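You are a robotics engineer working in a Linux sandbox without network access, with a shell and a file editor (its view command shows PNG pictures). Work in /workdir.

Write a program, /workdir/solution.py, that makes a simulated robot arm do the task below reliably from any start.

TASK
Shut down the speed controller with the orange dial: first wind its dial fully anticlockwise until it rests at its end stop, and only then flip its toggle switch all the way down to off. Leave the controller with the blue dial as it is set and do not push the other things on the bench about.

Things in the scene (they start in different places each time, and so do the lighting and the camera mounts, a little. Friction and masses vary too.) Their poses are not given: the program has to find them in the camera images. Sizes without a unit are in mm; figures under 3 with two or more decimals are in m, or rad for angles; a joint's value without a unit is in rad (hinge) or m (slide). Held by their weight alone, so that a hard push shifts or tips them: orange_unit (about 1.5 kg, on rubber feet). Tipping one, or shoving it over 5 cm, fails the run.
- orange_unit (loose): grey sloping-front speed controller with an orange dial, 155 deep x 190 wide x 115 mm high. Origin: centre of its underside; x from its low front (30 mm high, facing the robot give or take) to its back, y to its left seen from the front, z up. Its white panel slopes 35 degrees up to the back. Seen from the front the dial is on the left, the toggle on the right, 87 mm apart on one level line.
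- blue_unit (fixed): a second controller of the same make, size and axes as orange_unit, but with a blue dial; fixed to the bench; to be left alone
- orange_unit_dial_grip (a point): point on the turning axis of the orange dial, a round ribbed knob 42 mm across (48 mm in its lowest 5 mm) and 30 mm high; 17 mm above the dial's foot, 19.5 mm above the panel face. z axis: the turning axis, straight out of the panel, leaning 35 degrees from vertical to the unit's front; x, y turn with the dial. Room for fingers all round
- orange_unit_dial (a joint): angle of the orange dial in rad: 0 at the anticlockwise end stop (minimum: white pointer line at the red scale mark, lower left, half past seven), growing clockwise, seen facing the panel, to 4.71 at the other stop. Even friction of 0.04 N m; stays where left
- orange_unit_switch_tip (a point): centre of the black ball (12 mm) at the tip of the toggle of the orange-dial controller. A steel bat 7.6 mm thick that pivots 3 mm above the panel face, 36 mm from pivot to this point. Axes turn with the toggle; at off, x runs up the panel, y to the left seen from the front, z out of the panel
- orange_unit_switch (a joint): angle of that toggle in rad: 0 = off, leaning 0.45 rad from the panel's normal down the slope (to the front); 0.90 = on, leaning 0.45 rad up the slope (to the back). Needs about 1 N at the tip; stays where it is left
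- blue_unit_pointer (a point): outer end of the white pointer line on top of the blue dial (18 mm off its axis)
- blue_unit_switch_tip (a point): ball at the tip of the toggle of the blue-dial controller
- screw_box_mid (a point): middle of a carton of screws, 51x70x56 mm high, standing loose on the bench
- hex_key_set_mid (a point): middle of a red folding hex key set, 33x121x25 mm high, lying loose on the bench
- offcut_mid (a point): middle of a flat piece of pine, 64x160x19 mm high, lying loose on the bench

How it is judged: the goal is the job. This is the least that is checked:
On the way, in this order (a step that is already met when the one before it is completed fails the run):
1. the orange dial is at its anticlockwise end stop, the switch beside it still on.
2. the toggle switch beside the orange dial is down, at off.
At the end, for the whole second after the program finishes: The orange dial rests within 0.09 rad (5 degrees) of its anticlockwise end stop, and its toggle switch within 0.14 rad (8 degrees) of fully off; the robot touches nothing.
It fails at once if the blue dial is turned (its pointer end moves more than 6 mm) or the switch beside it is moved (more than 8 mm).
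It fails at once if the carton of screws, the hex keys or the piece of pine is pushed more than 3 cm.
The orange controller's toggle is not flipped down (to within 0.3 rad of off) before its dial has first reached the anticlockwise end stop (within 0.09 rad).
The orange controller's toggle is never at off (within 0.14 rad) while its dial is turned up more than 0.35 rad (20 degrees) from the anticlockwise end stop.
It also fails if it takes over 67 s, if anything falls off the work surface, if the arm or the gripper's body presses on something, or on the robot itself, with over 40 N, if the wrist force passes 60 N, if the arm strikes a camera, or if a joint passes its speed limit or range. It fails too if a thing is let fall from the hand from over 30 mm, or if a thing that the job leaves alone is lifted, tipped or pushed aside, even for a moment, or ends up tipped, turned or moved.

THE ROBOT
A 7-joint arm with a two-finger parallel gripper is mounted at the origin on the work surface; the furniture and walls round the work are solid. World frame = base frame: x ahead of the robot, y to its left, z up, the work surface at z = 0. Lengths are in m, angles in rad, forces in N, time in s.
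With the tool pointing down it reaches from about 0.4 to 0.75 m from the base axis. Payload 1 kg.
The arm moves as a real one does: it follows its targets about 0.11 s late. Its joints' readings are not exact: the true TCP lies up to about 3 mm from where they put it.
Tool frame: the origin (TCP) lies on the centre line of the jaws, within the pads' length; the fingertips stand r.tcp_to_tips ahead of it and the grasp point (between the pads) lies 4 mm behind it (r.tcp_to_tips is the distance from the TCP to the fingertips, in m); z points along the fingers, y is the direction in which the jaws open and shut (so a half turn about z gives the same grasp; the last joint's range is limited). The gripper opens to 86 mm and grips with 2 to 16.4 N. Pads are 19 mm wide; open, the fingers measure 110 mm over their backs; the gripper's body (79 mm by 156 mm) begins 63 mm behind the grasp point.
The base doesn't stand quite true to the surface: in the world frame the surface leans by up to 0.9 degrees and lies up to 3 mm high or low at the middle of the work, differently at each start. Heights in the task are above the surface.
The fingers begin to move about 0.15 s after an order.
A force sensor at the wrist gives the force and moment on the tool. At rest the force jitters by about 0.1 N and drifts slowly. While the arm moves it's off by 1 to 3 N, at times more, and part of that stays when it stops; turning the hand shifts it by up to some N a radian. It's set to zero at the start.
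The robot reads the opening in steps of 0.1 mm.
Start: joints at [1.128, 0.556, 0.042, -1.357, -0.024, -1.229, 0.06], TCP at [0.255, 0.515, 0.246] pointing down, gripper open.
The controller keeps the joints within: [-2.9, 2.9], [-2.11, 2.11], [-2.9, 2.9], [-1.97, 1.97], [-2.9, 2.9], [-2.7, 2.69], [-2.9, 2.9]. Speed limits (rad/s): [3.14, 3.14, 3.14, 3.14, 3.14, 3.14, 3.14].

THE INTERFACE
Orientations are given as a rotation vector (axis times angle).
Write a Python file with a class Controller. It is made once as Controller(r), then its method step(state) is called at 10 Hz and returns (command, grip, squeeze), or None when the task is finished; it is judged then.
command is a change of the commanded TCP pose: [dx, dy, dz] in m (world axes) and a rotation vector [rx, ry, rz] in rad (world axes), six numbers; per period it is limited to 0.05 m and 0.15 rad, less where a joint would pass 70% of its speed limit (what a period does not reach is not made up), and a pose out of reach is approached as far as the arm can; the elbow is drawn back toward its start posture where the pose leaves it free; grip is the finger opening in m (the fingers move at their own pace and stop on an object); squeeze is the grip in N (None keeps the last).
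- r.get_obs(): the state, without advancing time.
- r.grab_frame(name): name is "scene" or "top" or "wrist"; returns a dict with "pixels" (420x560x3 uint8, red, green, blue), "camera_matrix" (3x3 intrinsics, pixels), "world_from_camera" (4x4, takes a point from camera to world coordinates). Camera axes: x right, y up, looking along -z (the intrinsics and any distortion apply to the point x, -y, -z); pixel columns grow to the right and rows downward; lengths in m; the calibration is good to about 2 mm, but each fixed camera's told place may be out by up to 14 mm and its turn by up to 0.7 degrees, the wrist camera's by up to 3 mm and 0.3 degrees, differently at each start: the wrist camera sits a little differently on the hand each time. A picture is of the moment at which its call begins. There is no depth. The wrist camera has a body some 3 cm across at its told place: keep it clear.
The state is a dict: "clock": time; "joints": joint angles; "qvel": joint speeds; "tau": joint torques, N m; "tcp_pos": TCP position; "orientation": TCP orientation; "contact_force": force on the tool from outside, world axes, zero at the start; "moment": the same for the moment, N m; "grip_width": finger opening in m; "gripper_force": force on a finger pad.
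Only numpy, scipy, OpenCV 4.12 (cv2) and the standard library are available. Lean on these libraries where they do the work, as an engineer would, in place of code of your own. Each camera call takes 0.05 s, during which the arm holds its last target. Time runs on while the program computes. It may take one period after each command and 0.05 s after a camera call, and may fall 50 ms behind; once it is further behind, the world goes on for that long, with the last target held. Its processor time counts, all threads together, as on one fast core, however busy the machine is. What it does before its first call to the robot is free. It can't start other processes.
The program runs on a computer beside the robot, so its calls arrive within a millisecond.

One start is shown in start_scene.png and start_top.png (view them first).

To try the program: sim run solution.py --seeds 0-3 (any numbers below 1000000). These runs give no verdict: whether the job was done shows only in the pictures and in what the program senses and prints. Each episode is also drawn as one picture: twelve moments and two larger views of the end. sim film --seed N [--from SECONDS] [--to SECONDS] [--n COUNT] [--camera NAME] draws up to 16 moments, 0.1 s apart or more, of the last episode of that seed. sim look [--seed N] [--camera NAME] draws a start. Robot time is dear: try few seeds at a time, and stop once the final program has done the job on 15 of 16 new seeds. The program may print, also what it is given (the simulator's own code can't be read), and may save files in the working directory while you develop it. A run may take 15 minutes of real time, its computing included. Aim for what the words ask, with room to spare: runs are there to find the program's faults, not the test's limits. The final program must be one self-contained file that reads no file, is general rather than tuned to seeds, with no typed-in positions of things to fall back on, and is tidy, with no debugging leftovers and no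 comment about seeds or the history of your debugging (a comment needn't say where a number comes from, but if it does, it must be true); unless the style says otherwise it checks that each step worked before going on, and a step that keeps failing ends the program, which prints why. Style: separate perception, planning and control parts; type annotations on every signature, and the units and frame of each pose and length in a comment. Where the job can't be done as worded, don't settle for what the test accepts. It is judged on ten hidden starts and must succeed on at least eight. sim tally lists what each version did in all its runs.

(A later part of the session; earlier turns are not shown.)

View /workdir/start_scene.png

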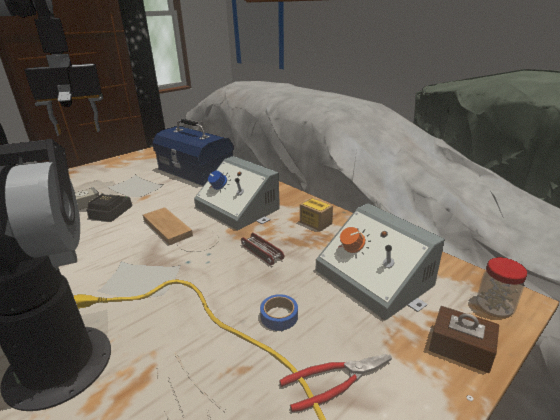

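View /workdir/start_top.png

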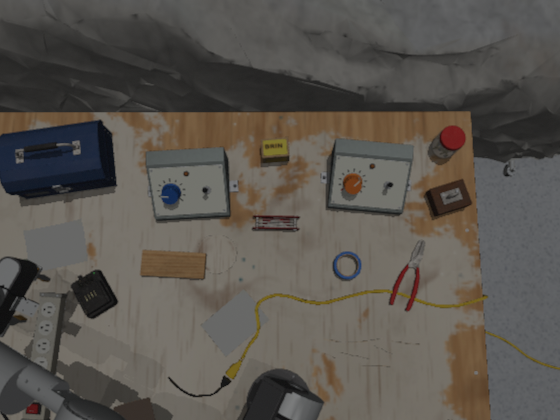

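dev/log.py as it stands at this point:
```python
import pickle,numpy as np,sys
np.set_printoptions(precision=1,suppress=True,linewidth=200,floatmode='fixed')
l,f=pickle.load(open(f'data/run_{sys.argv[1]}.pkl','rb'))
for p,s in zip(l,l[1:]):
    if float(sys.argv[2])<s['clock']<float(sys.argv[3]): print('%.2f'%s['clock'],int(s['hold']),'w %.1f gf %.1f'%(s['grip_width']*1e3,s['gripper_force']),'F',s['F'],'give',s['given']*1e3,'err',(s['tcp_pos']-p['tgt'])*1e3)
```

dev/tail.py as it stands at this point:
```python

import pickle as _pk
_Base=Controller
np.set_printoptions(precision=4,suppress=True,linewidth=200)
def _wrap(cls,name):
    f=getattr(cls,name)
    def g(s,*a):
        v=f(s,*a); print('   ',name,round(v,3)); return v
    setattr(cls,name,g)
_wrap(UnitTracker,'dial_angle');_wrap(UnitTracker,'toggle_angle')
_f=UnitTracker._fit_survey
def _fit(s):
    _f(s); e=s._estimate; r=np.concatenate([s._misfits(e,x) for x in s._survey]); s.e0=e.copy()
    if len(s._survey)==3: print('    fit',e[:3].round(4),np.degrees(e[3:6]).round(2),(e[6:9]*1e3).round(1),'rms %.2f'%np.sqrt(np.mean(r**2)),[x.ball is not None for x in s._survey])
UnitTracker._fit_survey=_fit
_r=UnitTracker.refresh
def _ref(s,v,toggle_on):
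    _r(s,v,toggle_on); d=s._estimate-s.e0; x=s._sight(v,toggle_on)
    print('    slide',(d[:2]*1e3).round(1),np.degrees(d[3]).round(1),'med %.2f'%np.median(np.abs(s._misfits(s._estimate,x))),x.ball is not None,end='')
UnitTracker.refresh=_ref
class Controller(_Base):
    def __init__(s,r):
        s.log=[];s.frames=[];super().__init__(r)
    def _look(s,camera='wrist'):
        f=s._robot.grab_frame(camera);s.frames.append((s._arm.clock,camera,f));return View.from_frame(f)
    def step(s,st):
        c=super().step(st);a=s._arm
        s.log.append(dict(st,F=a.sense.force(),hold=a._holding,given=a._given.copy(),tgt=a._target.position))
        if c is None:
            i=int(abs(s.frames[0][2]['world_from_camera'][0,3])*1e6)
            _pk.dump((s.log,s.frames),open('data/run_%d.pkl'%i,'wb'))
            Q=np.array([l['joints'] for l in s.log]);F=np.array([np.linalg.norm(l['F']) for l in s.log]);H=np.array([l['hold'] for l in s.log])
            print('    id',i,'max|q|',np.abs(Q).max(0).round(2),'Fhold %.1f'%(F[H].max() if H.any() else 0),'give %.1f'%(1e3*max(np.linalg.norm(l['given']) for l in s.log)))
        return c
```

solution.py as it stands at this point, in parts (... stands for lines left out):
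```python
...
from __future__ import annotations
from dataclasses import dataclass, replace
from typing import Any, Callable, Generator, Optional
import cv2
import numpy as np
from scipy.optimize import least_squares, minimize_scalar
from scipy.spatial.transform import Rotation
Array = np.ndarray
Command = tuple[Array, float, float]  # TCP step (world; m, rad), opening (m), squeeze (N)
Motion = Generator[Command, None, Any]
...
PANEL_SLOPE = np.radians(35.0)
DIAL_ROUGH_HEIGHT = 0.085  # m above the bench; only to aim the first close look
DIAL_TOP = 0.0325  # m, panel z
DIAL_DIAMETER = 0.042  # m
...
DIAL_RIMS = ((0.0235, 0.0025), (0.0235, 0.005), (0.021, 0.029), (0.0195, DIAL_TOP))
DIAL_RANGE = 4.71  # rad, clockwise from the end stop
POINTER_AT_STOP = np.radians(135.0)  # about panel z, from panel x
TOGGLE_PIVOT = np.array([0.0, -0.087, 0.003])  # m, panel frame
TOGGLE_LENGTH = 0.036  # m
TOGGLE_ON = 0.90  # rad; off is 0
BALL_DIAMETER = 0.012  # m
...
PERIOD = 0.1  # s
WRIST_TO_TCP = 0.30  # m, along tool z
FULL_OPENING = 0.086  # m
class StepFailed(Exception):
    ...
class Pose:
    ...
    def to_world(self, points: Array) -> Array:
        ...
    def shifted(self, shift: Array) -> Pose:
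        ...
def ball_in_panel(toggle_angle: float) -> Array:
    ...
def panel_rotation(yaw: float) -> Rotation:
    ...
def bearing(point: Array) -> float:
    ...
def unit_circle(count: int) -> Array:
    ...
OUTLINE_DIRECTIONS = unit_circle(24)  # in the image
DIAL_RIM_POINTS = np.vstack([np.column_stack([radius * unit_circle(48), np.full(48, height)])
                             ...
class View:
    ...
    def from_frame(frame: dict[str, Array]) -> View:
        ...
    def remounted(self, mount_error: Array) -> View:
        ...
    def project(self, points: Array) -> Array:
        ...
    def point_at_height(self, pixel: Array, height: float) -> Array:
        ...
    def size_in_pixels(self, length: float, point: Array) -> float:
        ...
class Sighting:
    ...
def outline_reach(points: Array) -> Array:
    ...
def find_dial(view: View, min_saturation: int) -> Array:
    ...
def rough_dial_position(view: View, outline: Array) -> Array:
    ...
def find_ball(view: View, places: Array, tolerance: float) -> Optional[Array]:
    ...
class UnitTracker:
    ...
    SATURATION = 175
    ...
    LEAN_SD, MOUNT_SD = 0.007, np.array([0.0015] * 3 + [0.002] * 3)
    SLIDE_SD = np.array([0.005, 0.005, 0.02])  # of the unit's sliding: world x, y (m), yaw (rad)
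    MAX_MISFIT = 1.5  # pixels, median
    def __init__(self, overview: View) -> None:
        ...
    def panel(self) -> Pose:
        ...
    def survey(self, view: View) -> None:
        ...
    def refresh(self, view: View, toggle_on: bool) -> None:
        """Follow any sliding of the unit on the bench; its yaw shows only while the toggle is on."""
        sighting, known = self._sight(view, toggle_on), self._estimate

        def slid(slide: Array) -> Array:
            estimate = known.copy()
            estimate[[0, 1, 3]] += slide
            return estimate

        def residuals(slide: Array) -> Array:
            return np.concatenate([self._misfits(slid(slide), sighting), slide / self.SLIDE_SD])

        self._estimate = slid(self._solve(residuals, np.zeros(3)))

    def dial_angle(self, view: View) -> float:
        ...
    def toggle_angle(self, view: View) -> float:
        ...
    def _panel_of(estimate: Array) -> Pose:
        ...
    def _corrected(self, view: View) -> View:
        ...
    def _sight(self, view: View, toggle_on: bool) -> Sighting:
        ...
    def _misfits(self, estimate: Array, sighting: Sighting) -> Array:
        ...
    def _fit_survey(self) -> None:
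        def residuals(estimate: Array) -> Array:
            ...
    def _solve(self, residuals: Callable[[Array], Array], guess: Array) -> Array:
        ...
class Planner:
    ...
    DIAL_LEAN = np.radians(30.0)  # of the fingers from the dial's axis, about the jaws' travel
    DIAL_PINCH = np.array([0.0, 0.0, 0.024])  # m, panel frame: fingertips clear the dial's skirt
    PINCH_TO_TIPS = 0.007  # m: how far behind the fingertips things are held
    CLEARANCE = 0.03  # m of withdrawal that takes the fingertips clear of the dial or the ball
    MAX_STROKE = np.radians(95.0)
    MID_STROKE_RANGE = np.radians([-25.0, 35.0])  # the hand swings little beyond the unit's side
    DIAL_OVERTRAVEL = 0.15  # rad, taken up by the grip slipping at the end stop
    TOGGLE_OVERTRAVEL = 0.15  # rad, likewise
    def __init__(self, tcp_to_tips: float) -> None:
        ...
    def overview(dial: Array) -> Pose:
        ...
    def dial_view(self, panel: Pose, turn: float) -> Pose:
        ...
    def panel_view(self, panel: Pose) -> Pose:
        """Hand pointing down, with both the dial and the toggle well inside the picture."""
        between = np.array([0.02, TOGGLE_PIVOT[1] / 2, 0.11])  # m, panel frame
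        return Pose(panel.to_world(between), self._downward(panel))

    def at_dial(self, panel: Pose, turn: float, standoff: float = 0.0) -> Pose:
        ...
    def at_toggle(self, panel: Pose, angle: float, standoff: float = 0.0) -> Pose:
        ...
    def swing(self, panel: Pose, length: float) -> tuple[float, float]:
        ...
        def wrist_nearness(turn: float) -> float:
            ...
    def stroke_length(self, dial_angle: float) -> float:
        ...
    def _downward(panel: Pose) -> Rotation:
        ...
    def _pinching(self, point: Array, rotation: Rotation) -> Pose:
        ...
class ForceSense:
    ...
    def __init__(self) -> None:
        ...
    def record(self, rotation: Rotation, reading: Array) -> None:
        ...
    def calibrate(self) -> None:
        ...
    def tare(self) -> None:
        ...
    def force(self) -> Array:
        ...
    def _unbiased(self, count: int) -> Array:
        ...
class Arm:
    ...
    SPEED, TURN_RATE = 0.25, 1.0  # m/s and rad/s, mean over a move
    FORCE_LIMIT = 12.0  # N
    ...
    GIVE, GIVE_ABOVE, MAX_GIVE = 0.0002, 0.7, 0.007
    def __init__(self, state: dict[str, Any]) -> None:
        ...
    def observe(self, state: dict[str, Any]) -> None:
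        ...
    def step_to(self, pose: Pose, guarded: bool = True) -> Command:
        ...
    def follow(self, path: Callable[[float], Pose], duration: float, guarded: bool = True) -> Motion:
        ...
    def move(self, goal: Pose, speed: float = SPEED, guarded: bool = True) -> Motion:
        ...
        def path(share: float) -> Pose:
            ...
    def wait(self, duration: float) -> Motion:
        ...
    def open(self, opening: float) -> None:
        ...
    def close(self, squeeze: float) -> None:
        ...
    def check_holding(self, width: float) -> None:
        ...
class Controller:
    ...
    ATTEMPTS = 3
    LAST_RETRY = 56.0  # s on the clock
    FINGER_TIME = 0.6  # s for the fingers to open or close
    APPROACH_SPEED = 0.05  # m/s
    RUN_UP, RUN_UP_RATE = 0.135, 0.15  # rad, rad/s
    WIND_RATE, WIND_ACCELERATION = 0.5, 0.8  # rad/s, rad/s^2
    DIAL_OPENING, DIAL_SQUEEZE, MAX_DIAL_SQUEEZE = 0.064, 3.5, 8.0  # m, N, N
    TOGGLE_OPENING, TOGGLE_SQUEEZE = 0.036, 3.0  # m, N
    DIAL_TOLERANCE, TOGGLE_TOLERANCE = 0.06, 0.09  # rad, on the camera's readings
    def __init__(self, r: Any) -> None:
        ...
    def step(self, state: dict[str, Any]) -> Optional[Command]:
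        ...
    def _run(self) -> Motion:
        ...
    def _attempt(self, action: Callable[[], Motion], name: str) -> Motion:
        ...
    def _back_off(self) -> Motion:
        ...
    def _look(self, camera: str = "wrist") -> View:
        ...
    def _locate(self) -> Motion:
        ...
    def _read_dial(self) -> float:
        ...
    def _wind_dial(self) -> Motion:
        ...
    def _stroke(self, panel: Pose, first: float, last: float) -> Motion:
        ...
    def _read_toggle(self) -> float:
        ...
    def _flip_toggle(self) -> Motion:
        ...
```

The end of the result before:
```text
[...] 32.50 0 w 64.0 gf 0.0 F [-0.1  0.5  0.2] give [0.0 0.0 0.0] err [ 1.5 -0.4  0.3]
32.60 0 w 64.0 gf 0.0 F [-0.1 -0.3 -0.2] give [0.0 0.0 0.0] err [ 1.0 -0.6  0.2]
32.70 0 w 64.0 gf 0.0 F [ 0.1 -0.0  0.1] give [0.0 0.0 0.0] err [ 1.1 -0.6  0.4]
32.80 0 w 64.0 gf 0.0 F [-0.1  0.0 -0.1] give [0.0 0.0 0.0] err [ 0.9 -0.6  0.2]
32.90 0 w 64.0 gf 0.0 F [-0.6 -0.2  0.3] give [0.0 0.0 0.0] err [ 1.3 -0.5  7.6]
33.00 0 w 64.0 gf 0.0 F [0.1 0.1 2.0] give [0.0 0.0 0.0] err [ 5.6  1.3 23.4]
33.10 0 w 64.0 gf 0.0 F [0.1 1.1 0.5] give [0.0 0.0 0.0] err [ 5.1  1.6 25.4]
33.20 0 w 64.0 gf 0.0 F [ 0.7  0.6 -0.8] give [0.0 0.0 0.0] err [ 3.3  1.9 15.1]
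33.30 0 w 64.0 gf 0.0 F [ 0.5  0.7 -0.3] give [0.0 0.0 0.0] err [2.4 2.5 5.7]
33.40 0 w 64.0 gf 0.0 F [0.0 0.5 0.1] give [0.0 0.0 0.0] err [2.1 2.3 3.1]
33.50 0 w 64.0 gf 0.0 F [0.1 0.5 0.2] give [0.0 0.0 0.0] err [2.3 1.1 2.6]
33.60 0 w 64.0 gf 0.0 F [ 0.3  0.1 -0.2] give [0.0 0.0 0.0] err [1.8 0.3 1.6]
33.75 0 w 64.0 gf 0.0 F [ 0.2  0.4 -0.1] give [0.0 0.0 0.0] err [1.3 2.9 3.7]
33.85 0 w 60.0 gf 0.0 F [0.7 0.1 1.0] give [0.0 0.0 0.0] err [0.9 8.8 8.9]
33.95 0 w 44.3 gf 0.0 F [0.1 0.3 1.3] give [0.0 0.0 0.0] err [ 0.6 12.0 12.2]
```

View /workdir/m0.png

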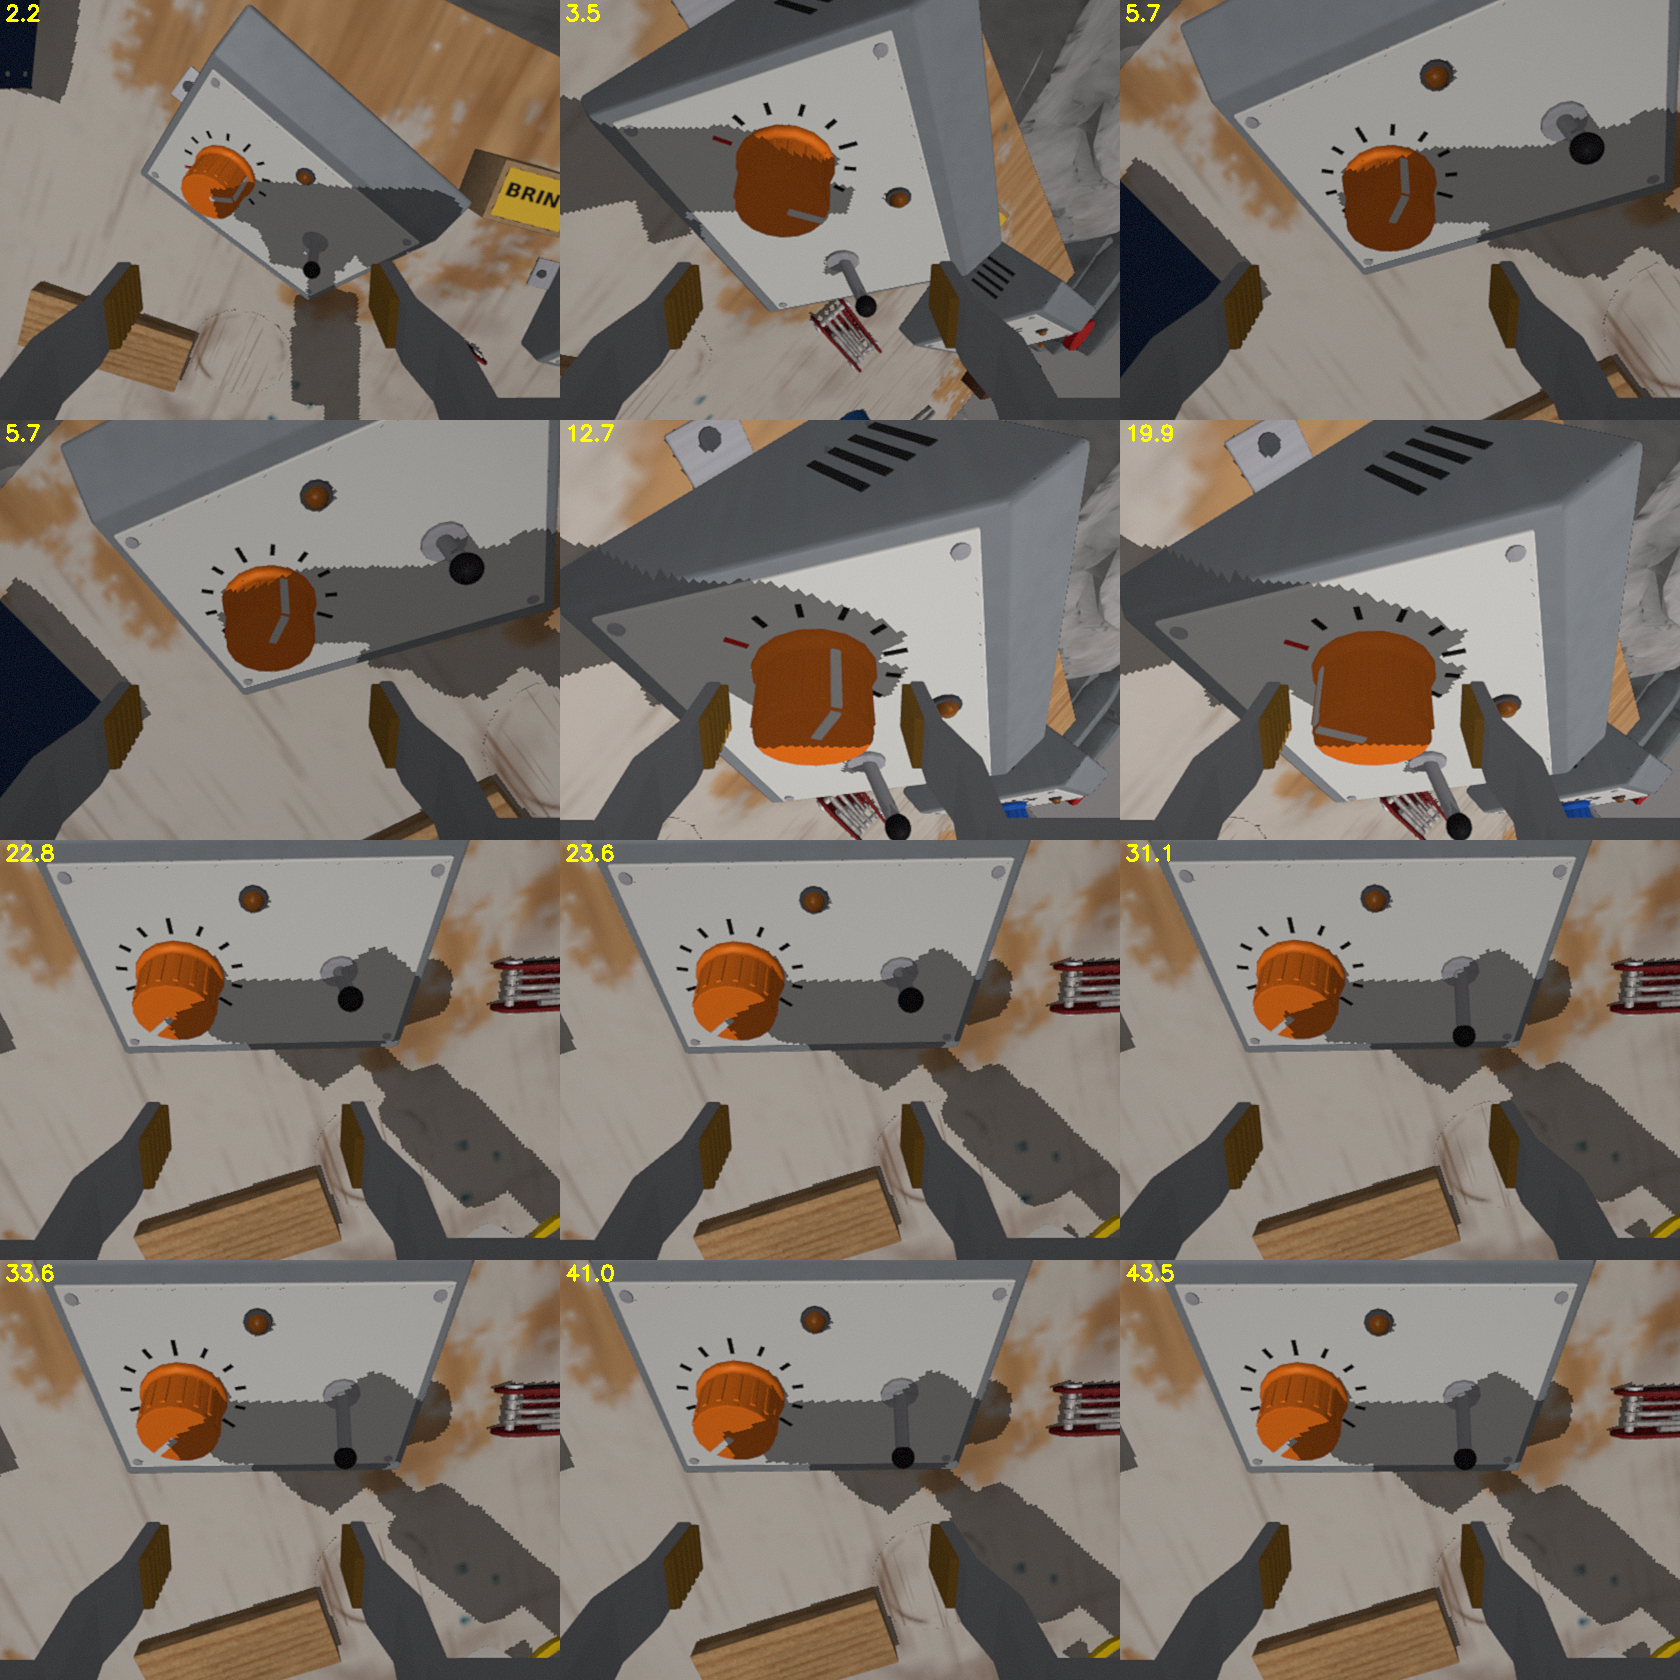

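```bash
cd /workdir; python3 dev/log.py 257815 30.5 35 | cut -c1-120; python3 - <<'E'
s=open('solution.py').read()
def rep(a,b):
    global s
    assert s.count(a)==1,a
    s=s.replace(a,b)
rep('''        """Hand pointing down, with both the dial and the toggle well inside the picture."""
        between = np.array([0.02, TOGGLE_PIVOT[1] / 2, 0.11])  # m, panel frame
        return Pose(panel.to_world(between), self._downward(panel))
''','''        """A look at both controls from the left, from where the toggle's lean shows best."""
        between = np.array([0.03, -0.055, 0.115])  # m, panel frame
        return Pose(panel.to_world(between), Rotation.from_euler("z", np.radians(75.0)) * self._downward(panel))
''')
rep('''        sighting, known = self._sight(view, toggle_on), self._estimate

        def slid(slide: Array) -> Array:
            estimate = known.copy()
            estimate[[0, 1, 3]] += slide
            return estimate

        def residuals(slide: Array) -> Array:
            return np.concatenate([self._misfits(slid(slide), sighting), slide / self.SLIDE_SD])

        self._estimate = slid(self._solve(residuals, np.zeros(3)))
''','''        sighting, known = self._sight(view, toggle_on), self._estimate
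        free = [0, 1] if sighting.ball is None else [0, 1, 3]

        def slid(slide: Array) -> Array:
            estimate = known.copy()
            estimate[free] += slide
            return estimate

        def residuals(slide: Array) -> Array:
            return np.concatenate([self._misfits(slid(slide), sighting), slide / self.SLIDE_SD[:len(free)]])

        self._estimate = slid(self._solve(residuals, np.zeros(len(free))))
''')
open('solution.py','w').write(s)
t=open('dev/tail.py').read()
t=t.replace("'Fhold %.1f'%(F[H].max() if H.any() else 0)","'Fdial %.1f Ftog %.1f'%(F[H&(W>.03)].max(initial=0),F[H&(W<.03)].max(initial=0))").replace("Q=np.array(","W=np.array([l['grip_width'] for l in s.log]);Q=np.array(")
open('dev/tail.py','w').write(t)
E
```

```text
30.60 0 w 64.1 gf 0.0 F [ 0.1  0.2 -0.3] give [0.0 0.0 0.0] err [1.8 0.7 7.2]
30.70 0 w 64.0 gf 0.0 F [-0.4  0.1 -0.3] give [0.0 0.0 0.0] err [1.8 0.5 7.2]
30.80 0 w 64.0 gf 0.0 F [ 0.2  0.1 -0.5] give [0.0 0.0 0.0] err [1.7 0.3 3.6]
30.90 0 w 64.0 gf 0.0 F [-0.4 -0.2 -0.9] give [0.0 0.0 0.0] err [ 0.1 -0.7 -3.9]
31.00 0 w 64.0 gf 0.0 F [-0.1 -0.1 -0.3] give [0.0 0.0 0.0] err [ 1.0 -1.1 -8.0]
31.10 0 w 64.0 gf 0.0 F [-0.1 -0.5 -0.5] give [0.0 0.0 0.0] err [ 2.0 -1.6 -7.9]
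31.20 0 w 64.0 gf 0.0 F [ 0.8 -0.4 -0.1] give [0.0 0.0 0.0] err [ 2.7 -2.1 -4.1]
31.30 0 w 64.0 gf 0.0 F [ 0.5 -0.5  0.4] give [0.0 0.0 0.0] err [ 3.2 -2.0  2.7]
31.40 0 w 64.0 gf 0.0 F [-0.1  0.3  0.1] give [0.0 0.0 0.0] err [ 2.6 -1.0  6.8]
31.50 0 w 64.0 gf 0.0 F [-0.1  0.1 -0.5] give [0.0 0.0 0.0] err [ 1.8 -0.7  6.7]
31.60 0 w 64.0 gf 0.0 F [ 0.2  0.1 -0.3] give [0.0 0.0 0.0] err [ 1.7 -0.3  6.9]
31.70 0 w 64.0 gf 0.0 F [-0.1  0.1  0.1] give [0.0 0.0 0.0] err [ 1.5 -0.1  6.7]
31.80 0 w 64.0 gf 0.0 F [-0.5 -0.4  0.4] give [0.0 0.0 0.0] err [ 1.8  0.3 15.2]
31.90 0 w 64.0 gf 0.0 F [0.2 0.2 2.5] give [0.0 0.0 0.0] err [ 6.3  2.4 33.0]
32.00 0 w 64.0 gf 0.0 F [-0.2  0.3 -0.7] give [0.0 0.0 0.0] err [ 5.1  3.0 34.4]
32.10 0 w 64.0 gf 0.0 F [-0.4 -0.2 -0.9] give [0.0 0.0 0.0] err [ 3.5  3.2 23.1]
32.20 0 w 64.0 gf 0.0 F [-0.3  0.6 -0.7] give [0.0 0.0 0.0] err [ 2.6  2.9 12.5]
32.30 0 w 64.0 gf 0.0 F [0.0 0.2 0.2] give [0.0 0.0 0.0] err [ 2.7  2.3 10.0]
32.40 0 w 64.0 gf 0.0 F [-0.1  0.0  0.1] give [0.0 0.0 0.0] err [2.8 1.6 9.3]
32.50 0 w 64.0 gf 0.0 F [-0.5 -0.1  0.2] give [0.0 0.0 0.0] err [2.4 0.8 8.4]
32.60 0 w 64.0 gf 0.0 F [-0.2 -0.3  0.3] give [0.0 0.0 0.0] err [-0.2 -0.5 -0.6]
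32.70 0 w 64.0 gf 0.0 F [-0.4  0.1  0.3] give [0.0 0.0 0.0] err [-0.5 -0.3 -1.1]
32.80 0 w 64.0 gf 0.0 F [-0.2 -0.0  0.4] give [0.0 0.0 0.0] err [-0.5 -0.5 -1.3]
32.90 0 w 64.0 gf 0.0 F [-0.2  0.1  0.1] give [0.0 0.0 0.0] err [-0.6 -0.6 -1.4]
33.00 0 w 64.0 gf 0.0 F [-0.1  0.1  0.3] give [0.0 0.0 0.0] err [-0.7 -0.6 -1.5]
33.10 0 w 64.0 gf 0.0 F [-0.4  0.1  0.3] give [0.0 0.0 0.0] err [-0.7 -0.6 -1.5]
33.20 0 w 64.0 gf 0.0 F [-0.1  0.1  0.3] give [0.0 0.0 0.0] err [-0.6 -0.5 -6.2]
33.30 0 w 64.0 gf 0.0 F [-0.0 -0.0 -1.3] give [0.0 0.0 0.0] err [ -3.6  -1.9 -18.0]
33.40 0 w 64.0 gf 0.0 F [-0.3  0.2 -0.5] give [0.0 0.0 0.0] err [ -4.1  -2.0 -23.0]
33.50 0 w 64.0 gf 0.0 F [-0.3 -0.1  1.5] give [0.0 0.0 0.0] err [ -2.3  -0.6 -18.9]
33.60 0 w 64.0 gf 0.0 F [-0.3  0.2  0.7] give [0.0 0.0 0.0] err [ -2.4  -0.4 -11.5]
33.70 0 w 64.0 gf 0.0 F [-0.5 -0.1  0.6] give [0.0 0.0 0.0] err [-1.7 -0.4 -4.7]
33.80 0 w 64.0 gf 0.0 F [-0.0  0.0  0.3] give [0.0 0.0 0.0] err [-1.7 -0.6 -3.3]
33.90 0 w 64.0 gf 0.0 F [-0.3 -0.1  0.1] give [0.0 0.0 0.0] err [-1.6 -0.7 -3.0]
34.00 0 w 64.0 gf 0.0 F [ 0.0 -0.1 -0.1] give [0.0 0.0 0.0] err [-1.2 -0.7 -2.4]
34.10 0 w 64.0 gf 0.0 F [-0.2  0.1  0.3] give [0.0 0.0 0.0] err [-0.9 -0.5  6.1]
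34.20 0 w 64.0 gf 0.0 F [0.7 0.2 2.3] give [0.0 0.0 0.0] err [ 4.1  1.1 24.2]
34.30 0 w 64.0 gf 0.0 F [0.8 0.2 0.8] give [0.0 0.0 0.0] err [ 3.7  0.7 26.3]
34.40 0 w 64.0 gf 0.0 F [-0.3  0.4 -0.2] give [0.0 0.0 0.0] err [ 2.4 -0.4 14.9]
34.50 0 w 64.0 gf 0.0 F [ 0.3  0.4 -1.0] give [0.0 0.0 0.0] err [ 1.6 -0.5  4.4]
34.60 0 w 64.0 gf 0.0 F [-0.2  0.3  0.0] give [0.0 0.0 0.0] err [ 1.1 -0.1  1.7]
34.70 0 w 64.0 gf 0.0 F [-0.0  0.2 -0.3] give [0.0 0.0 0.0] err [ 0.9 -0.1  1.0]
34.80 0 w 64.0 gf 0.0 F [ 0.2 -0.1  0.1] give [0.0 0.0 0.0] err [ 0.2 -0.2 -0.0]
34.95 0 w 64.0 gf 0.0 F [-0.1  0.4  0.3] give [0.0 0.0 0.0] err [-0.6  2.7  2.0]
```

```bash
cd /workdir; python3 dev/log.py 257815 20 30.6 | cut -c1-120;python3 - <<'E'
import pickle,numpy as np
np.set_printoptions(precision=3,suppress=True,linewidth=200,floatmode='fixed')
l,f=pickle.load(open('data/run_257815.pkl','rb'))
for p,s in zip(l,l[1:]):
    if 29<s['clock']<33: print('%.2f'%s['clock'],s['joints'],s['tcp_pos'],s['tgt'],s['tau'][:4].round(0))
E
```

```text
20.05 0 w 64.0 gf 0.0 F [-0.0 -0.1  0.4] give [0.0 0.0 0.0] err [1.4 0.3 6.8]
20.15 0 w 64.0 gf 0.0 F [ 0.5 -0.4 -0.3] give [0.0 0.0 0.0] err [0.1 1.6 2.9]
20.25 0 w 64.0 gf 0.0 F [-0.0  0.5 -0.6] give [0.0 0.0 0.0] err [-1.0  4.2 -0.2]
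20.35 0 w 64.0 gf 0.0 F [ 0.5 -0.8 -0.0] give [0.0 0.0 0.0] err [ 1.1  4.2 -0.3]
20.45 0 w 64.0 gf 0.0 F [-0.1  0.1  0.4] give [0.0 0.0 0.0] err [ 1.5  4.6 -1.5]
20.55 0 w 64.0 gf 0.0 F [ 0.2  0.3 -0.3] give [0.0 0.0 0.0] err [ 1.9  4.5 -1.8]
20.65 0 w 64.0 gf 0.0 F [-0.2  1.1  0.1] give [0.0 0.0 0.0] err [ 2.8  5.4 -1.2]
20.75 0 w 64.0 gf 0.0 F [0.4 1.2 0.8] give [0.0 0.0 0.0] err [4.4 6.8 0.4]
20.85 0 w 64.0 gf 0.0 F [-0.1 -0.6  0.0] give [0.0 0.0 0.0] err [4.3 5.3 1.1]
20.95 0 w 64.0 gf 0.0 F [ 0.3 -0.8  0.4] give [0.0 0.0 0.0] err [4.0 4.3 2.5]
21.05 0 w 64.0 gf 0.0 F [-0.2  0.3  1.0] give [0.0 0.0 0.0] err [3.4 3.1 4.0]
21.15 0 w 64.0 gf 0.0 F [-0.9 -0.7  0.3] give [0.0 0.0 0.0] err [2.6 1.8 5.8]
21.25 0 w 64.0 gf 0.0 F [-0.9  0.4  0.0] give [0.0 0.0 0.0] err [2.1 0.2 7.7]
21.35 0 w 64.0 gf 0.0 F [-0.2 -0.1  0.2] give [0.0 0.0 0.0] err [ 2.3 -2.4  8.5]
21.45 0 w 64.0 gf 0.0 F [-0.2 -0.2  0.1] give [0.0 0.0 0.0] err [ 2.1 -2.0  7.8]
21.55 0 w 64.0 gf 0.0 F [-0.1  0.2 -0.1] give [0.0 0.0 0.0] err [1.2 0.4 6.9]
21.65 0 w 64.0 gf 0.0 F [-0.3 -0.2  0.2] give [0.0 0.0 0.0] err [1.2 0.5 6.7]
21.80 0 w 64.0 gf 0.0 F [-0.1 -0.1  0.1] give [0.0 0.0 0.0] err [1.5 0.2 6.9]
21.90 0 w 64.0 gf 0.0 F [-0.1 -0.2  0.2] give [0.0 0.0 0.0] err [1.5 0.1 6.8]
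22.00 0 w 64.0 gf 0.0 F [ 0.0 -0.2  0.2] give [0.0 0.0 0.0] err [1.6 0.1 6.9]
22.10 0 w 64.0 gf 0.0 F [-0.0 -0.2  0.1] give [0.0 0.0 0.0] err [1.6 0.1 6.9]
22.20 0 w 64.0 gf 0.0 F [-0.1 -0.1  0.2] give [0.0 0.0 0.0] err [1.6 0.2 6.9]
22.30 0 w 64.0 gf 0.0 F [ 0.0 -0.1  0.2] give [0.0 0.0 0.0] err [1.7 0.2 6.9]
22.40 0 w 64.0 gf 0.0 F [-0.1 -0.2  0.1] give [0.0 0.0 0.0] err [1.7 0.2 6.9]
22.50 0 w 64.0 gf 0.0 F [-0.1 -0.2  0.1] give [0.0 0.0 0.0] err [1.7 0.2 6.9]
22.65 0 w 64.0 gf 0.0 F [-0.4  0.0  0.4] give [0.0 0.0 0.0] err [-0.1  3.5  9.0]
22.75 0 w 60.0 gf 0.0 F [-1.1  0.4  0.2] give [0.0 0.0 0.0] err [-3.2 10.2 14.0]
22.85 0 w 44.3 gf 0.0 F [-0.7  0.5  0.5] give [0.0 0.0 0.0] err [-4.0 14.2 19.5]
22.95 0 w 37.0 gf 0.0 F [-0.7  0.0 -1.2] give [0.0 0.0 0.0] err [-4.5 13.7 18.2]
23.05 0 w 36.2 gf 0.0 F [-0.6 -0.4 -1.0] give [0.0 0.0 0.0] err [-3.0  9.8 14.8]
23.15 0 w 36.0 gf 0.0 F [ 0.0 -0.9  0.4] give [0.0 0.0 0.0] err [-0.2  3.3 10.4]
23.25 0 w 36.0 gf 0.0 F [ 0.1 -0.3 -0.2] give [0.0 0.0 0.0] err [ 1.5 -0.5  7.4]
23.35 0 w 36.0 gf 0.0 F [-0.1  0.2  0.5] give [0.0 0.0 0.0] err [1.8 0.4 7.2]
23.45 0 w 36.0 gf 0.0 F [-0.2  0.0  0.3] give [0.0 0.0 0.0] err [1.5 0.9 6.6]
23.55 0 w 36.0 gf 0.0 F [-0.2 -0.1  0.3] give [0.0 0.0 0.0] err [1.5 0.7 6.4]
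23.65 0 w 36.0 gf 0.0 F [-0.1  0.1  0.3] give [0.0 0.0 0.0] err [1.5 0.6 8.0]
23.75 0 w 36.0 gf 0.0 F [0.1 0.2 0.8] give [0.0 0.0 0.0] err [ 2.0  0.6 12.6]
23.85 0 w 36.0 gf 0.0 F [ 0.3 -0.3  1.0] give [0.0 0.0 0.0] err [ 2.4  0.6 15.6]
23.95 0 w 36.0 gf 0.0 F [-0.5 -0.5  0.2] give [0.0 0.0 0.0] err [ 1.7  0.4 15.1]
24.05 0 w 36.0 gf 0.0 F [-0.1 -0.5 -0.1] give [0.0 0.0 0.0] err [ 1.5  0.2 12.9]
24.15 0 w 36.0 gf 0.0 F [ 0.1  0.2 -0.2] give [0.0 0.0 0.0] err [1.2 0.1 9.2]
24.25 0 w 36.0 gf 0.0 F [ 0.1 -0.0 -0.0] give [0.0 0.0 0.0] err [1.4 0.1 6.9]
24.35 0 w 36.0 gf 0.0 F [-0.2 -0.2  0.4] give [0.0 0.0 0.0] err [1.8 0.1 6.9]
24.45 0 w 36.0 gf 0.0 F [-0.1 -0.1  0.2] give [0.0 0.0 0.0] err [1.7 0.2 6.6]
24.55 1 w 36.0 gf 0.0 F [0.2 0.1 0.0] give [0.0 0.0 0.0] err [1.6 0.2 6.4]
24.65 1 w 36.0 gf 0.0 F [ 0.1 -0.1 -0.1] give [0.0 0.0 0.0] err [1.5 0.1 6.2]
24.75 1 w 32.1 gf 0.0 F [-0.1  0.0 -0.1] give [0.0 0.0 0.0] err [1.4 0.1 6.0]
24.85 1 w 16.3 gf 0.0 F [-0.1  0.0 -0.0] give [0.0 0.0 0.0] err [1.4 0.1 5.9]
24.95 1 w 11.8 gf 3.0 F [-0.5 -0.3  1.9] give [0.0 0.0 0.0] err [ 1.1 -1.0  5.8]
25.05 1 w 11.8 gf 3.0 F [-1.0 -1.0  1.9] give [0.0 0.0 0.0] err [ 1.1 -1.0  5.8]
25.15 1 w 11.8 gf 3.0 F [-1.2 -1.4  2.3] give [-0.2 -0.2  0.4] err [ 1.1 -0.9  5.7]
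25.25 1 w 11.8 gf 3.0 F [-0.9 -1.8  2.3] give [-0.3 -0.5  0.7] err [ 1.5 -0.8  5.4]
25.35 1 w 11.8 gf 3.0 F [-0.0 -2.1 -0.9] give [-0.3 -0.8  0.6] err [ 2.3 -0.6  5.3]
25.45 1 w 11.8 gf 3.0 F [ 1.3 -2.1 -4.0] give [-0.1 -1.1 -0.1] err [ 3.1 -0.6  5.8]
25.55 1 w 11.8 gf 3.0 F [ 1.7 -1.8 -4.6] give [ 0.2 -1.4 -0.9] err [ 3.4 -0.4  6.7]
25.65 1 w 11.8 gf 3.0 F [ 1.8 -1.0 -3.4] give [ 0.5 -1.6 -1.5] err [ 4.1 -0.4  7.8]
25.75 1 w 11.8 gf 3.0 F [ 1.6 -0.2 -0.8] give [ 0.7 -1.6 -1.6] err [ 4.9 -0.7  8.7]
25.85 1 w 11.8 gf 3.0 F [ 1.0 -0.2  1.1] give [ 0.8 -1.6 -1.4] err [ 5.3 -0.8  9.2]
25.95 1 w 11.8 gf 3.0 F [ 0.4 -0.3  1.8] give [ 0.8 -1.7 -1.2] err [ 4.6 -0.6  9.0]
26.05 1 w 11.8 gf 3.0 F [ 0.1 -0.3  1.8] give [ 0.9 -1.7 -1.0] err [ 4.1 -0.4  8.7]
26.15 1 w 11.8 gf 3.0 F [ 0.2 -1.0  1.0] give [ 0.9 -1.8 -0.9] err [ 3.8 -0.3  8.5]
26.25 1 w 11.8 gf 3.0 F [ 0.0 -1.6  1.0] give [ 0.9 -2.0 -0.8] err [ 3.6 -0.1  8.6]
26.35 1 w 11.8 gf 3.0 F [ 0.6 -2.0  0.3] give [ 1.0 -2.3 -0.7] err [3.4 0.2 8.7]
26.45 1 w 11.8 gf 3.0 F [ 0.7 -2.5 -0.1] give [ 1.1 -2.6 -0.7] err [3.3 0.5 9.1]
26.55 1 w 11.8 gf 3.0 F [ 0.8 -2.3  0.0] give [ 1.2 -3.0 -0.7] err [3.4 0.7 9.9]
26.65 1 w 11.8 gf 3.0 F [ 0.7 -2.0  0.4] give [ 1.3 -3.2 -0.7] err [ 3.4  1.0 10.6]
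26.75 1 w 11.8 gf 3.0 F [ 0.6 -1.9  0.6] give [ 1.4 -3.5 -0.6] err [ 3.3  1.2 11.2]
26.85 1 w 11.8 gf 3.0 F [-0.1 -1.2  1.5] give [ 1.3 -3.6 -0.4] err [ 2.7  1.6 10.7]
26.95 1 w 11.8 gf 3.0 F [-0.9 -0.1  3.9] give [ 1.2 -3.7  0.2] err [2.0 1.9 9.2]
27.05 1 w 11.8 gf 3.0 F [-1.1  0.1  4.9] give [ 1.0 -3.6  1.1] err [2.3 1.9 8.5]
27.15 1 w 11.8 gf 3.0 F [-0.7  0.0  4.7] give [ 1.0 -3.6  1.1] err [2.5 1.8 7.6]
27.25 1 w 11.8 gf 3.0 F [-0.5 -0.1  5.2] give [ 1.0 -3.6  1.1] err [2.5 1.8 7.6]
27.35 0 w 11.8 gf 3.0 F [-0.5 -0.1  5.1] give [ 1.0 -3.6  1.1] err [2.5 1.8 7.6]
27.45 0 w 11.8 gf 3.0 F [-0.6 -0.0  5.2] give [ 1.0 -3.6  1.1] err [2.5 1.8 7.6]
27.55 0 w 15.8 gf 0.0 F [-0.6 -0.2 -0.1] give [ 1.0 -3.6  1.1] err [1.6 1.8 6.7]
27.65 0 w 30.8 gf 0.0 F [-0.5 -0.3  0.1] give [ 1.0 -3.6  1.1] err [1.0 1.4 6.7]
27.75 0 w 35.3 gf 0.0 F [-0.6  0.4 -0.5] give [ 1.0 -3.6  1.1] err [0.4 1.4 6.2]
27.85 0 w 35.9 gf 0.0 F [0.1 0.1 0.0] give [ 1.0 -3.6  1.1] err [1.4 1.4 6.7]
27.95 0 w 36.0 gf 0.0 F [-0.0  0.3 -0.3] give [0.0 0.0 0.0] err [1.0 0.8 6.4]
28.05 0 w 36.0 gf 0.0 F [-0.3  0.1 -0.4] give [0.0 0.0 0.0] err [0.9 0.9 4.9]
28.15 0 w 36.0 gf 0.0 F [ 0.0 -0.2 -0.2] give [0.0 0.0 0.0] err [-0.2 -0.4  0.3]
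28.25 0 w 36.0 gf 0.0 F [-0.1 -0.4 -1.3] give [0.0 0.0 0.0] err [-3.4 -2.0 -5.1]
28.35 0 w 36.0 gf 0.0 F [ 0.1 -0.2  0.6] give [0.0 0.0 0.0] err [-0.9 -1.8 -4.2]
28.45 0 w 36.0 gf 0.0 F [ 0.5  0.3 -0.4] give [0.0 0.0 0.0] err [ 0.6 -1.8 -1.9]
28.55 0 w 36.0 gf 0.0 F [0.0 0.4 0.3] give [0.0 0.0 0.0] err [ 1.2 -1.2  1.0]
28.65 0 w 36.0 gf 0.0 F [ 0.3 -0.0  0.1] give [0.0 0.0 0.0] err [ 1.6 -0.5  4.5]
28.75 0 w 36.0 gf 0.0 F [ 0.1  0.2 -0.1] give [0.0 0.0 0.0] err [ 1.7 -0.3  6.6]
28.85 0 w 36.0 gf 0.0 F [ 0.1  0.2 -0.0] give [0.0 0.0 0.0] err [ 1.5 -0.4  6.7]
28.95 0 w 36.0 gf 0.0 F [ 0.1  0.1 -0.0] give [0.0 0.0 0.0] err [ 1.5 -0.5  6.7]
29.05 0 w 36.0 gf 0.0 F [ 0.1  0.0 -0.1] give [0.0 0.0 0.0] err [ 1.4 -0.5  6.7]
29.15 0 w 36.0 gf 0.0 F [ 0.1 -0.2 -0.4] give [0.0 0.0 0.0] err [ 1.4 -3.6  3.6]
29.25 0 w 40.0 gf 0.0 F [ 0.0 -0.7 -0.3] give [0.0 0.0 0.0] err [ 1.4 -9.6 -2.1]
29.35 0 w 55.8 gf 0.0 F [ 0.1 -0.4 -0.2] give [0.0 0.0 0.0] err [  2.1 -13.5  -5.8]
29.45 0 w 73.6 gf 0.0 F [ 0.9 -0.3  0.0] give [0.0 0.0 0.0] err [  3.1 -13.9  -5.9]
29.55 0 w 84.0 gf 0.0 F [1.0 0.7 0.3] give [0.0 0.0 0.0] err [  3.2 -10.3  -2.7]
29.65 0 w 85.4 gf 0.0 F [0.1 0.2 0.9] give [0.0 0.0 0.0] err [ 3.0 -4.5  3.3]
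29.75 0 w 85.5 gf 0.0 F [-0.4  0.6  0.1] give [0.0 0.0 0.0] err [ 2.1 -0.5  6.9]
29.85 0 w 85.5 gf 0.0 F [-0.2 -0.1 -0.5] give [0.0 0.0 0.0] err [ 1.6 -0.7  6.8]
29.95 0 w 85.5 gf 0.0 F [-0.4 -0.2 -0.0] give [0.0 0.0 0.0] err [1.5 0.1 7.0]
30.05 0 w 85.5 gf 0.0 F [-0.2 -0.1 -0.2] give [0.0 0.0 0.0] err [1.1 0.5 6.7]
30.20 0 w 85.5 gf 0.0 F [-0.2  0.2 -0.3] give [0.0 0.0 0.0] err [1.1 1.0 6.6]
30.30 0 w 81.7 gf 0.0 F [ 0.0  0.2 -0.2] give [0.0 0.0 0.0] err [1.2 1.2 6.7]
30.40 0 w 67.7 gf 0.0 F [-0.1  0.1 -0.3] give [0.0 0.0 0.0] err [1.1 1.4 6.6]
30.50 0 w 64.4 gf 0.0 F [-0.1  0.0 -0.3] give [0.0 0.0 0.0] err [1.4 0.8 6.7]
29.05 [ 0.449  0.575 -0.079 -1.741  0.044 -0.820  0.606] [0.472 0.166 0.127] [0.470 0.170 0.124] [  3.000 -38.000  -4.000  11.000]
29.15 [ 0.449  0.574 -0.079 -1.740  0.043 -0.822  0.607] [0.472 0.166 0.128] [0.470 0.178 0.133] [  4.000 -40.000  -3.000  11.000]
29.25 [ 0.453  0.571 -0.079 -1.733  0.042 -0.834  0.615] [0.472 0.169 0.131] [0.470 0.189 0.146] [  6.000 -41.000  -1.000  12.000]
29.35 [ 0.467  0.562 -0.079 -1.717  0.039 -0.858  0.631] [0.472 0.176 0.140] [0.469 0.201 0.159] [  5.000 -41.000   2.000  12.000]
29.45 [ 0.485  0.549 -0.077 -1.693  0.035 -0.892  0.654] [0.472 0.187 0.153] [0.468 0.209 0.168] [  4.000 -38.000   2.000  11.000]
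29.55 [ 0.504  0.538 -0.073 -1.669  0.031 -0.926  0.676] [0.472 0.199 0.165] [0.468 0.212 0.171] [  3.000 -37.000   1.000  11.000]
29.65 [ 0.517  0.529 -0.070 -1.650  0.028 -0.951  0.693] [0.471 0.208 0.175] [0.468 0.212 0.171] [  2.000 -35.000   1.000  10.000]
29.75 [ 0.522  0.526 -0.066 -1.643  0.026 -0.963  0.701] [0.470 0.212 0.178] [0.468 0.212 0.171] [  2.000 -36.000   1.000  11.000]
29.85 [ 0.521  0.526 -0.065 -1.642  0.025 -0.966  0.704] [0.470 0.212 0.178] [0.468 0.212 0.171] [  2.000 -36.000   2.000  11.000]
29.95 [ 0.522  0.526 -0.064 -1.642  0.025 -0.966  0.705] [0.470 0.212 0.178] [0.468 0.212 0.171] [  0.000 -37.000   2.000  11.000]
30.05 [ 0.522  0.526 -0.063 -1.642  0.024 -0.967  0.705] [0.469 0.213 0.178] [0.468 0.212 0.171] [ -1.000 -37.000   2.000  11.000]
30.20 [ 0.522  0.526 -0.061 -1.642  0.024 -0.967  0.705] [0.469 0.213 0.178] [0.468 0.212 0.171] [ -3.000 -38.000   2.000  11.000]
30.30 [ 0.522  0.526 -0.061 -1.642  0.023 -0.967  0.706] [0.469 0.213 0.178] [0.468 0.212 0.171] [ -4.000 -38.000   2.000  11.000]
30.40 [ 0.521  0.526 -0.060 -1.642  0.023 -0.967  0.706] [0.469 0.214 0.178] [0.468 0.212 0.171] [ -4.000 -39.000   1.000  11.000]
30.50 [ 0.520  0.526 -0.060 -1.642  0.023 -0.967  0.706] [0.469 0.213 0.178] [0.468 0.212 0.171] [ -4.000 -38.000   2.000  10.000]
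30.60 [ 0.519  0.525 -0.059 -1.642  0.022 -0.966  0.707] [0.470 0.213 0.178] [0.468 0.212 0.171] [ -4.000 -37.000   2.000  10.000]
30.70 [ 0.518  0.525 -0.058 -1.642  0.022 -0.967  0.707] [0.470 0.213 0.178] [0.468 0.212 0.175] [ -4.000 -38.000   2.000  10.000]
30.80 [ 0.517  0.525 -0.058 -1.642  0.021 -0.967  0.707] [0.470 0.213 0.179] [0.468 0.212 0.186] [ -4.000 -40.000   2.000  11.000]
30.90 [ 0.517  0.520 -0.057 -1.640  0.020 -0.978  0.709] [0.468 0.212 0.182] [0.469 0.213 0.200] [ -2.000 -42.000   1.000  13.000]
31.00 [ 0.517  0.508 -0.057 -1.627  0.016 -1.001  0.711] [0.470 0.212 0.192] [0.469 0.213 0.214] [  0.000 -40.000   2.000  12.000]
31.10 [ 0.517  0.491 -0.057 -1.608  0.011 -1.032  0.714] [0.471 0.211 0.206] [0.469 0.213 0.225] [  3.000 -38.000   2.000  12.000]
31.20 [ 0.517  0.475 -0.056 -1.590  0.006 -1.064  0.717] [0.472 0.211 0.220] [0.469 0.213 0.228] [  4.000 -35.000   2.000  12.000]
31.30 [ 0.518  0.463 -0.055 -1.575  0.002 -1.088  0.719] [0.472 0.211 0.231] [0.469 0.213 0.228] [  4.000 -33.000   2.000  11.000]
31.40 [ 0.520  0.459 -0.054 -1.568  0.000 -1.099  0.720] [0.472 0.212 0.235] [0.469 0.213 0.228] [  3.000 -34.000   2.000  11.000]
31.50 [ 0.520  0.459 -0.053 -1.568 -0.000 -1.102  0.721] [0.471 0.212 0.235] [0.469 0.213 0.228] [  4.000 -34.000   2.000  12.000]
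31.60 [ 0.521  0.459 -0.053 -1.568 -0.001 -1.102  0.721] [0.471 0.213 0.235] [0.469 0.213 0.228] [  4.000 -34.000   2.000  12.000]
31.70 [ 0.521  0.459 -0.052 -1.568 -0.001 -1.102  0.721] [0.471 0.213 0.235] [0.469 0.213 0.220] [  4.000 -34.000   2.000  12.000]
31.80 [ 0.521  0.459 -0.052 -1.568 -0.001 -1.102  0.721] [0.471 0.213 0.235] [0.469 0.213 0.200] [  3.000 -22.000   2.000   7.000]
31.90 [ 0.521  0.461 -0.052 -1.573 -0.002 -1.078  0.721] [0.475 0.215 0.233] [0.468 0.212 0.180] [-1.000 -5.000  2.000  3.000]
32.00 [ 0.521  0.481 -0.051 -1.600  0.003 -1.037  0.718] [0.473 0.215 0.214] [0.468 0.212 0.171] [ -4.000 -13.000   2.000   5.000]
32.10 [ 0.519  0.504 -0.050 -1.625  0.009 -0.996  0.714] [0.472 0.215 0.194] [0.468 0.212 0.171] [ -4.000 -20.000   1.000   6.000]
32.20 [ 0.517  0.517 -0.050 -1.638  0.012 -0.974  0.711] [0.471 0.215 0.184] [0.468 0.212 0.171] [ -4.000 -21.000   1.000   6.000]
32.30 [ 0.516  0.520 -0.050 -1.641  0.014 -0.968  0.710] [0.471 0.215 0.181] [0.468 0.212 0.171] [ -4.000 -17.000   2.000   5.000]
32.40 [ 0.514  0.520 -0.050 -1.642  0.015 -0.966  0.709] [0.471 0.214 0.181] [0.468 0.212 0.171] [ -4.000 -16.000   2.000   5.000]
32.50 [ 0.513  0.521 -0.050 -1.644  0.015 -0.966  0.709] [0.471 0.213 0.180] [0.471 0.213 0.180] [ -4.000 -17.000   2.000   5.000]
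32.60 [ 0.512  0.522 -0.049 -1.644  0.015 -0.966  0.709] [0.470 0.213 0.179] [0.471 0.213 0.180] [ -4.000 -17.000   2.000   5.000]
32.70 [ 0.511  0.522 -0.048 -1.645  0.016 -0.966  0.709] [0.470 0.213 0.179] [0.471 0.213 0.180] [ -4.000 -17.000   2.000   5.000]
32.80 [ 0.511  0.523 -0.048 -1.645  0.016 -0.966  0.709] [0.470 0.213 0.178] [0.471 0.213 0.180] [ -4.000 -17.000   2.000   5.000]
32.90 [ 0.511  0.523 -0.048 -1.645  0.016 -0.966  0.709] [0.470 0.212 0.178] [0.471 0.213 0.180] [ -4.000 -17.000   2.000   5.000]
```

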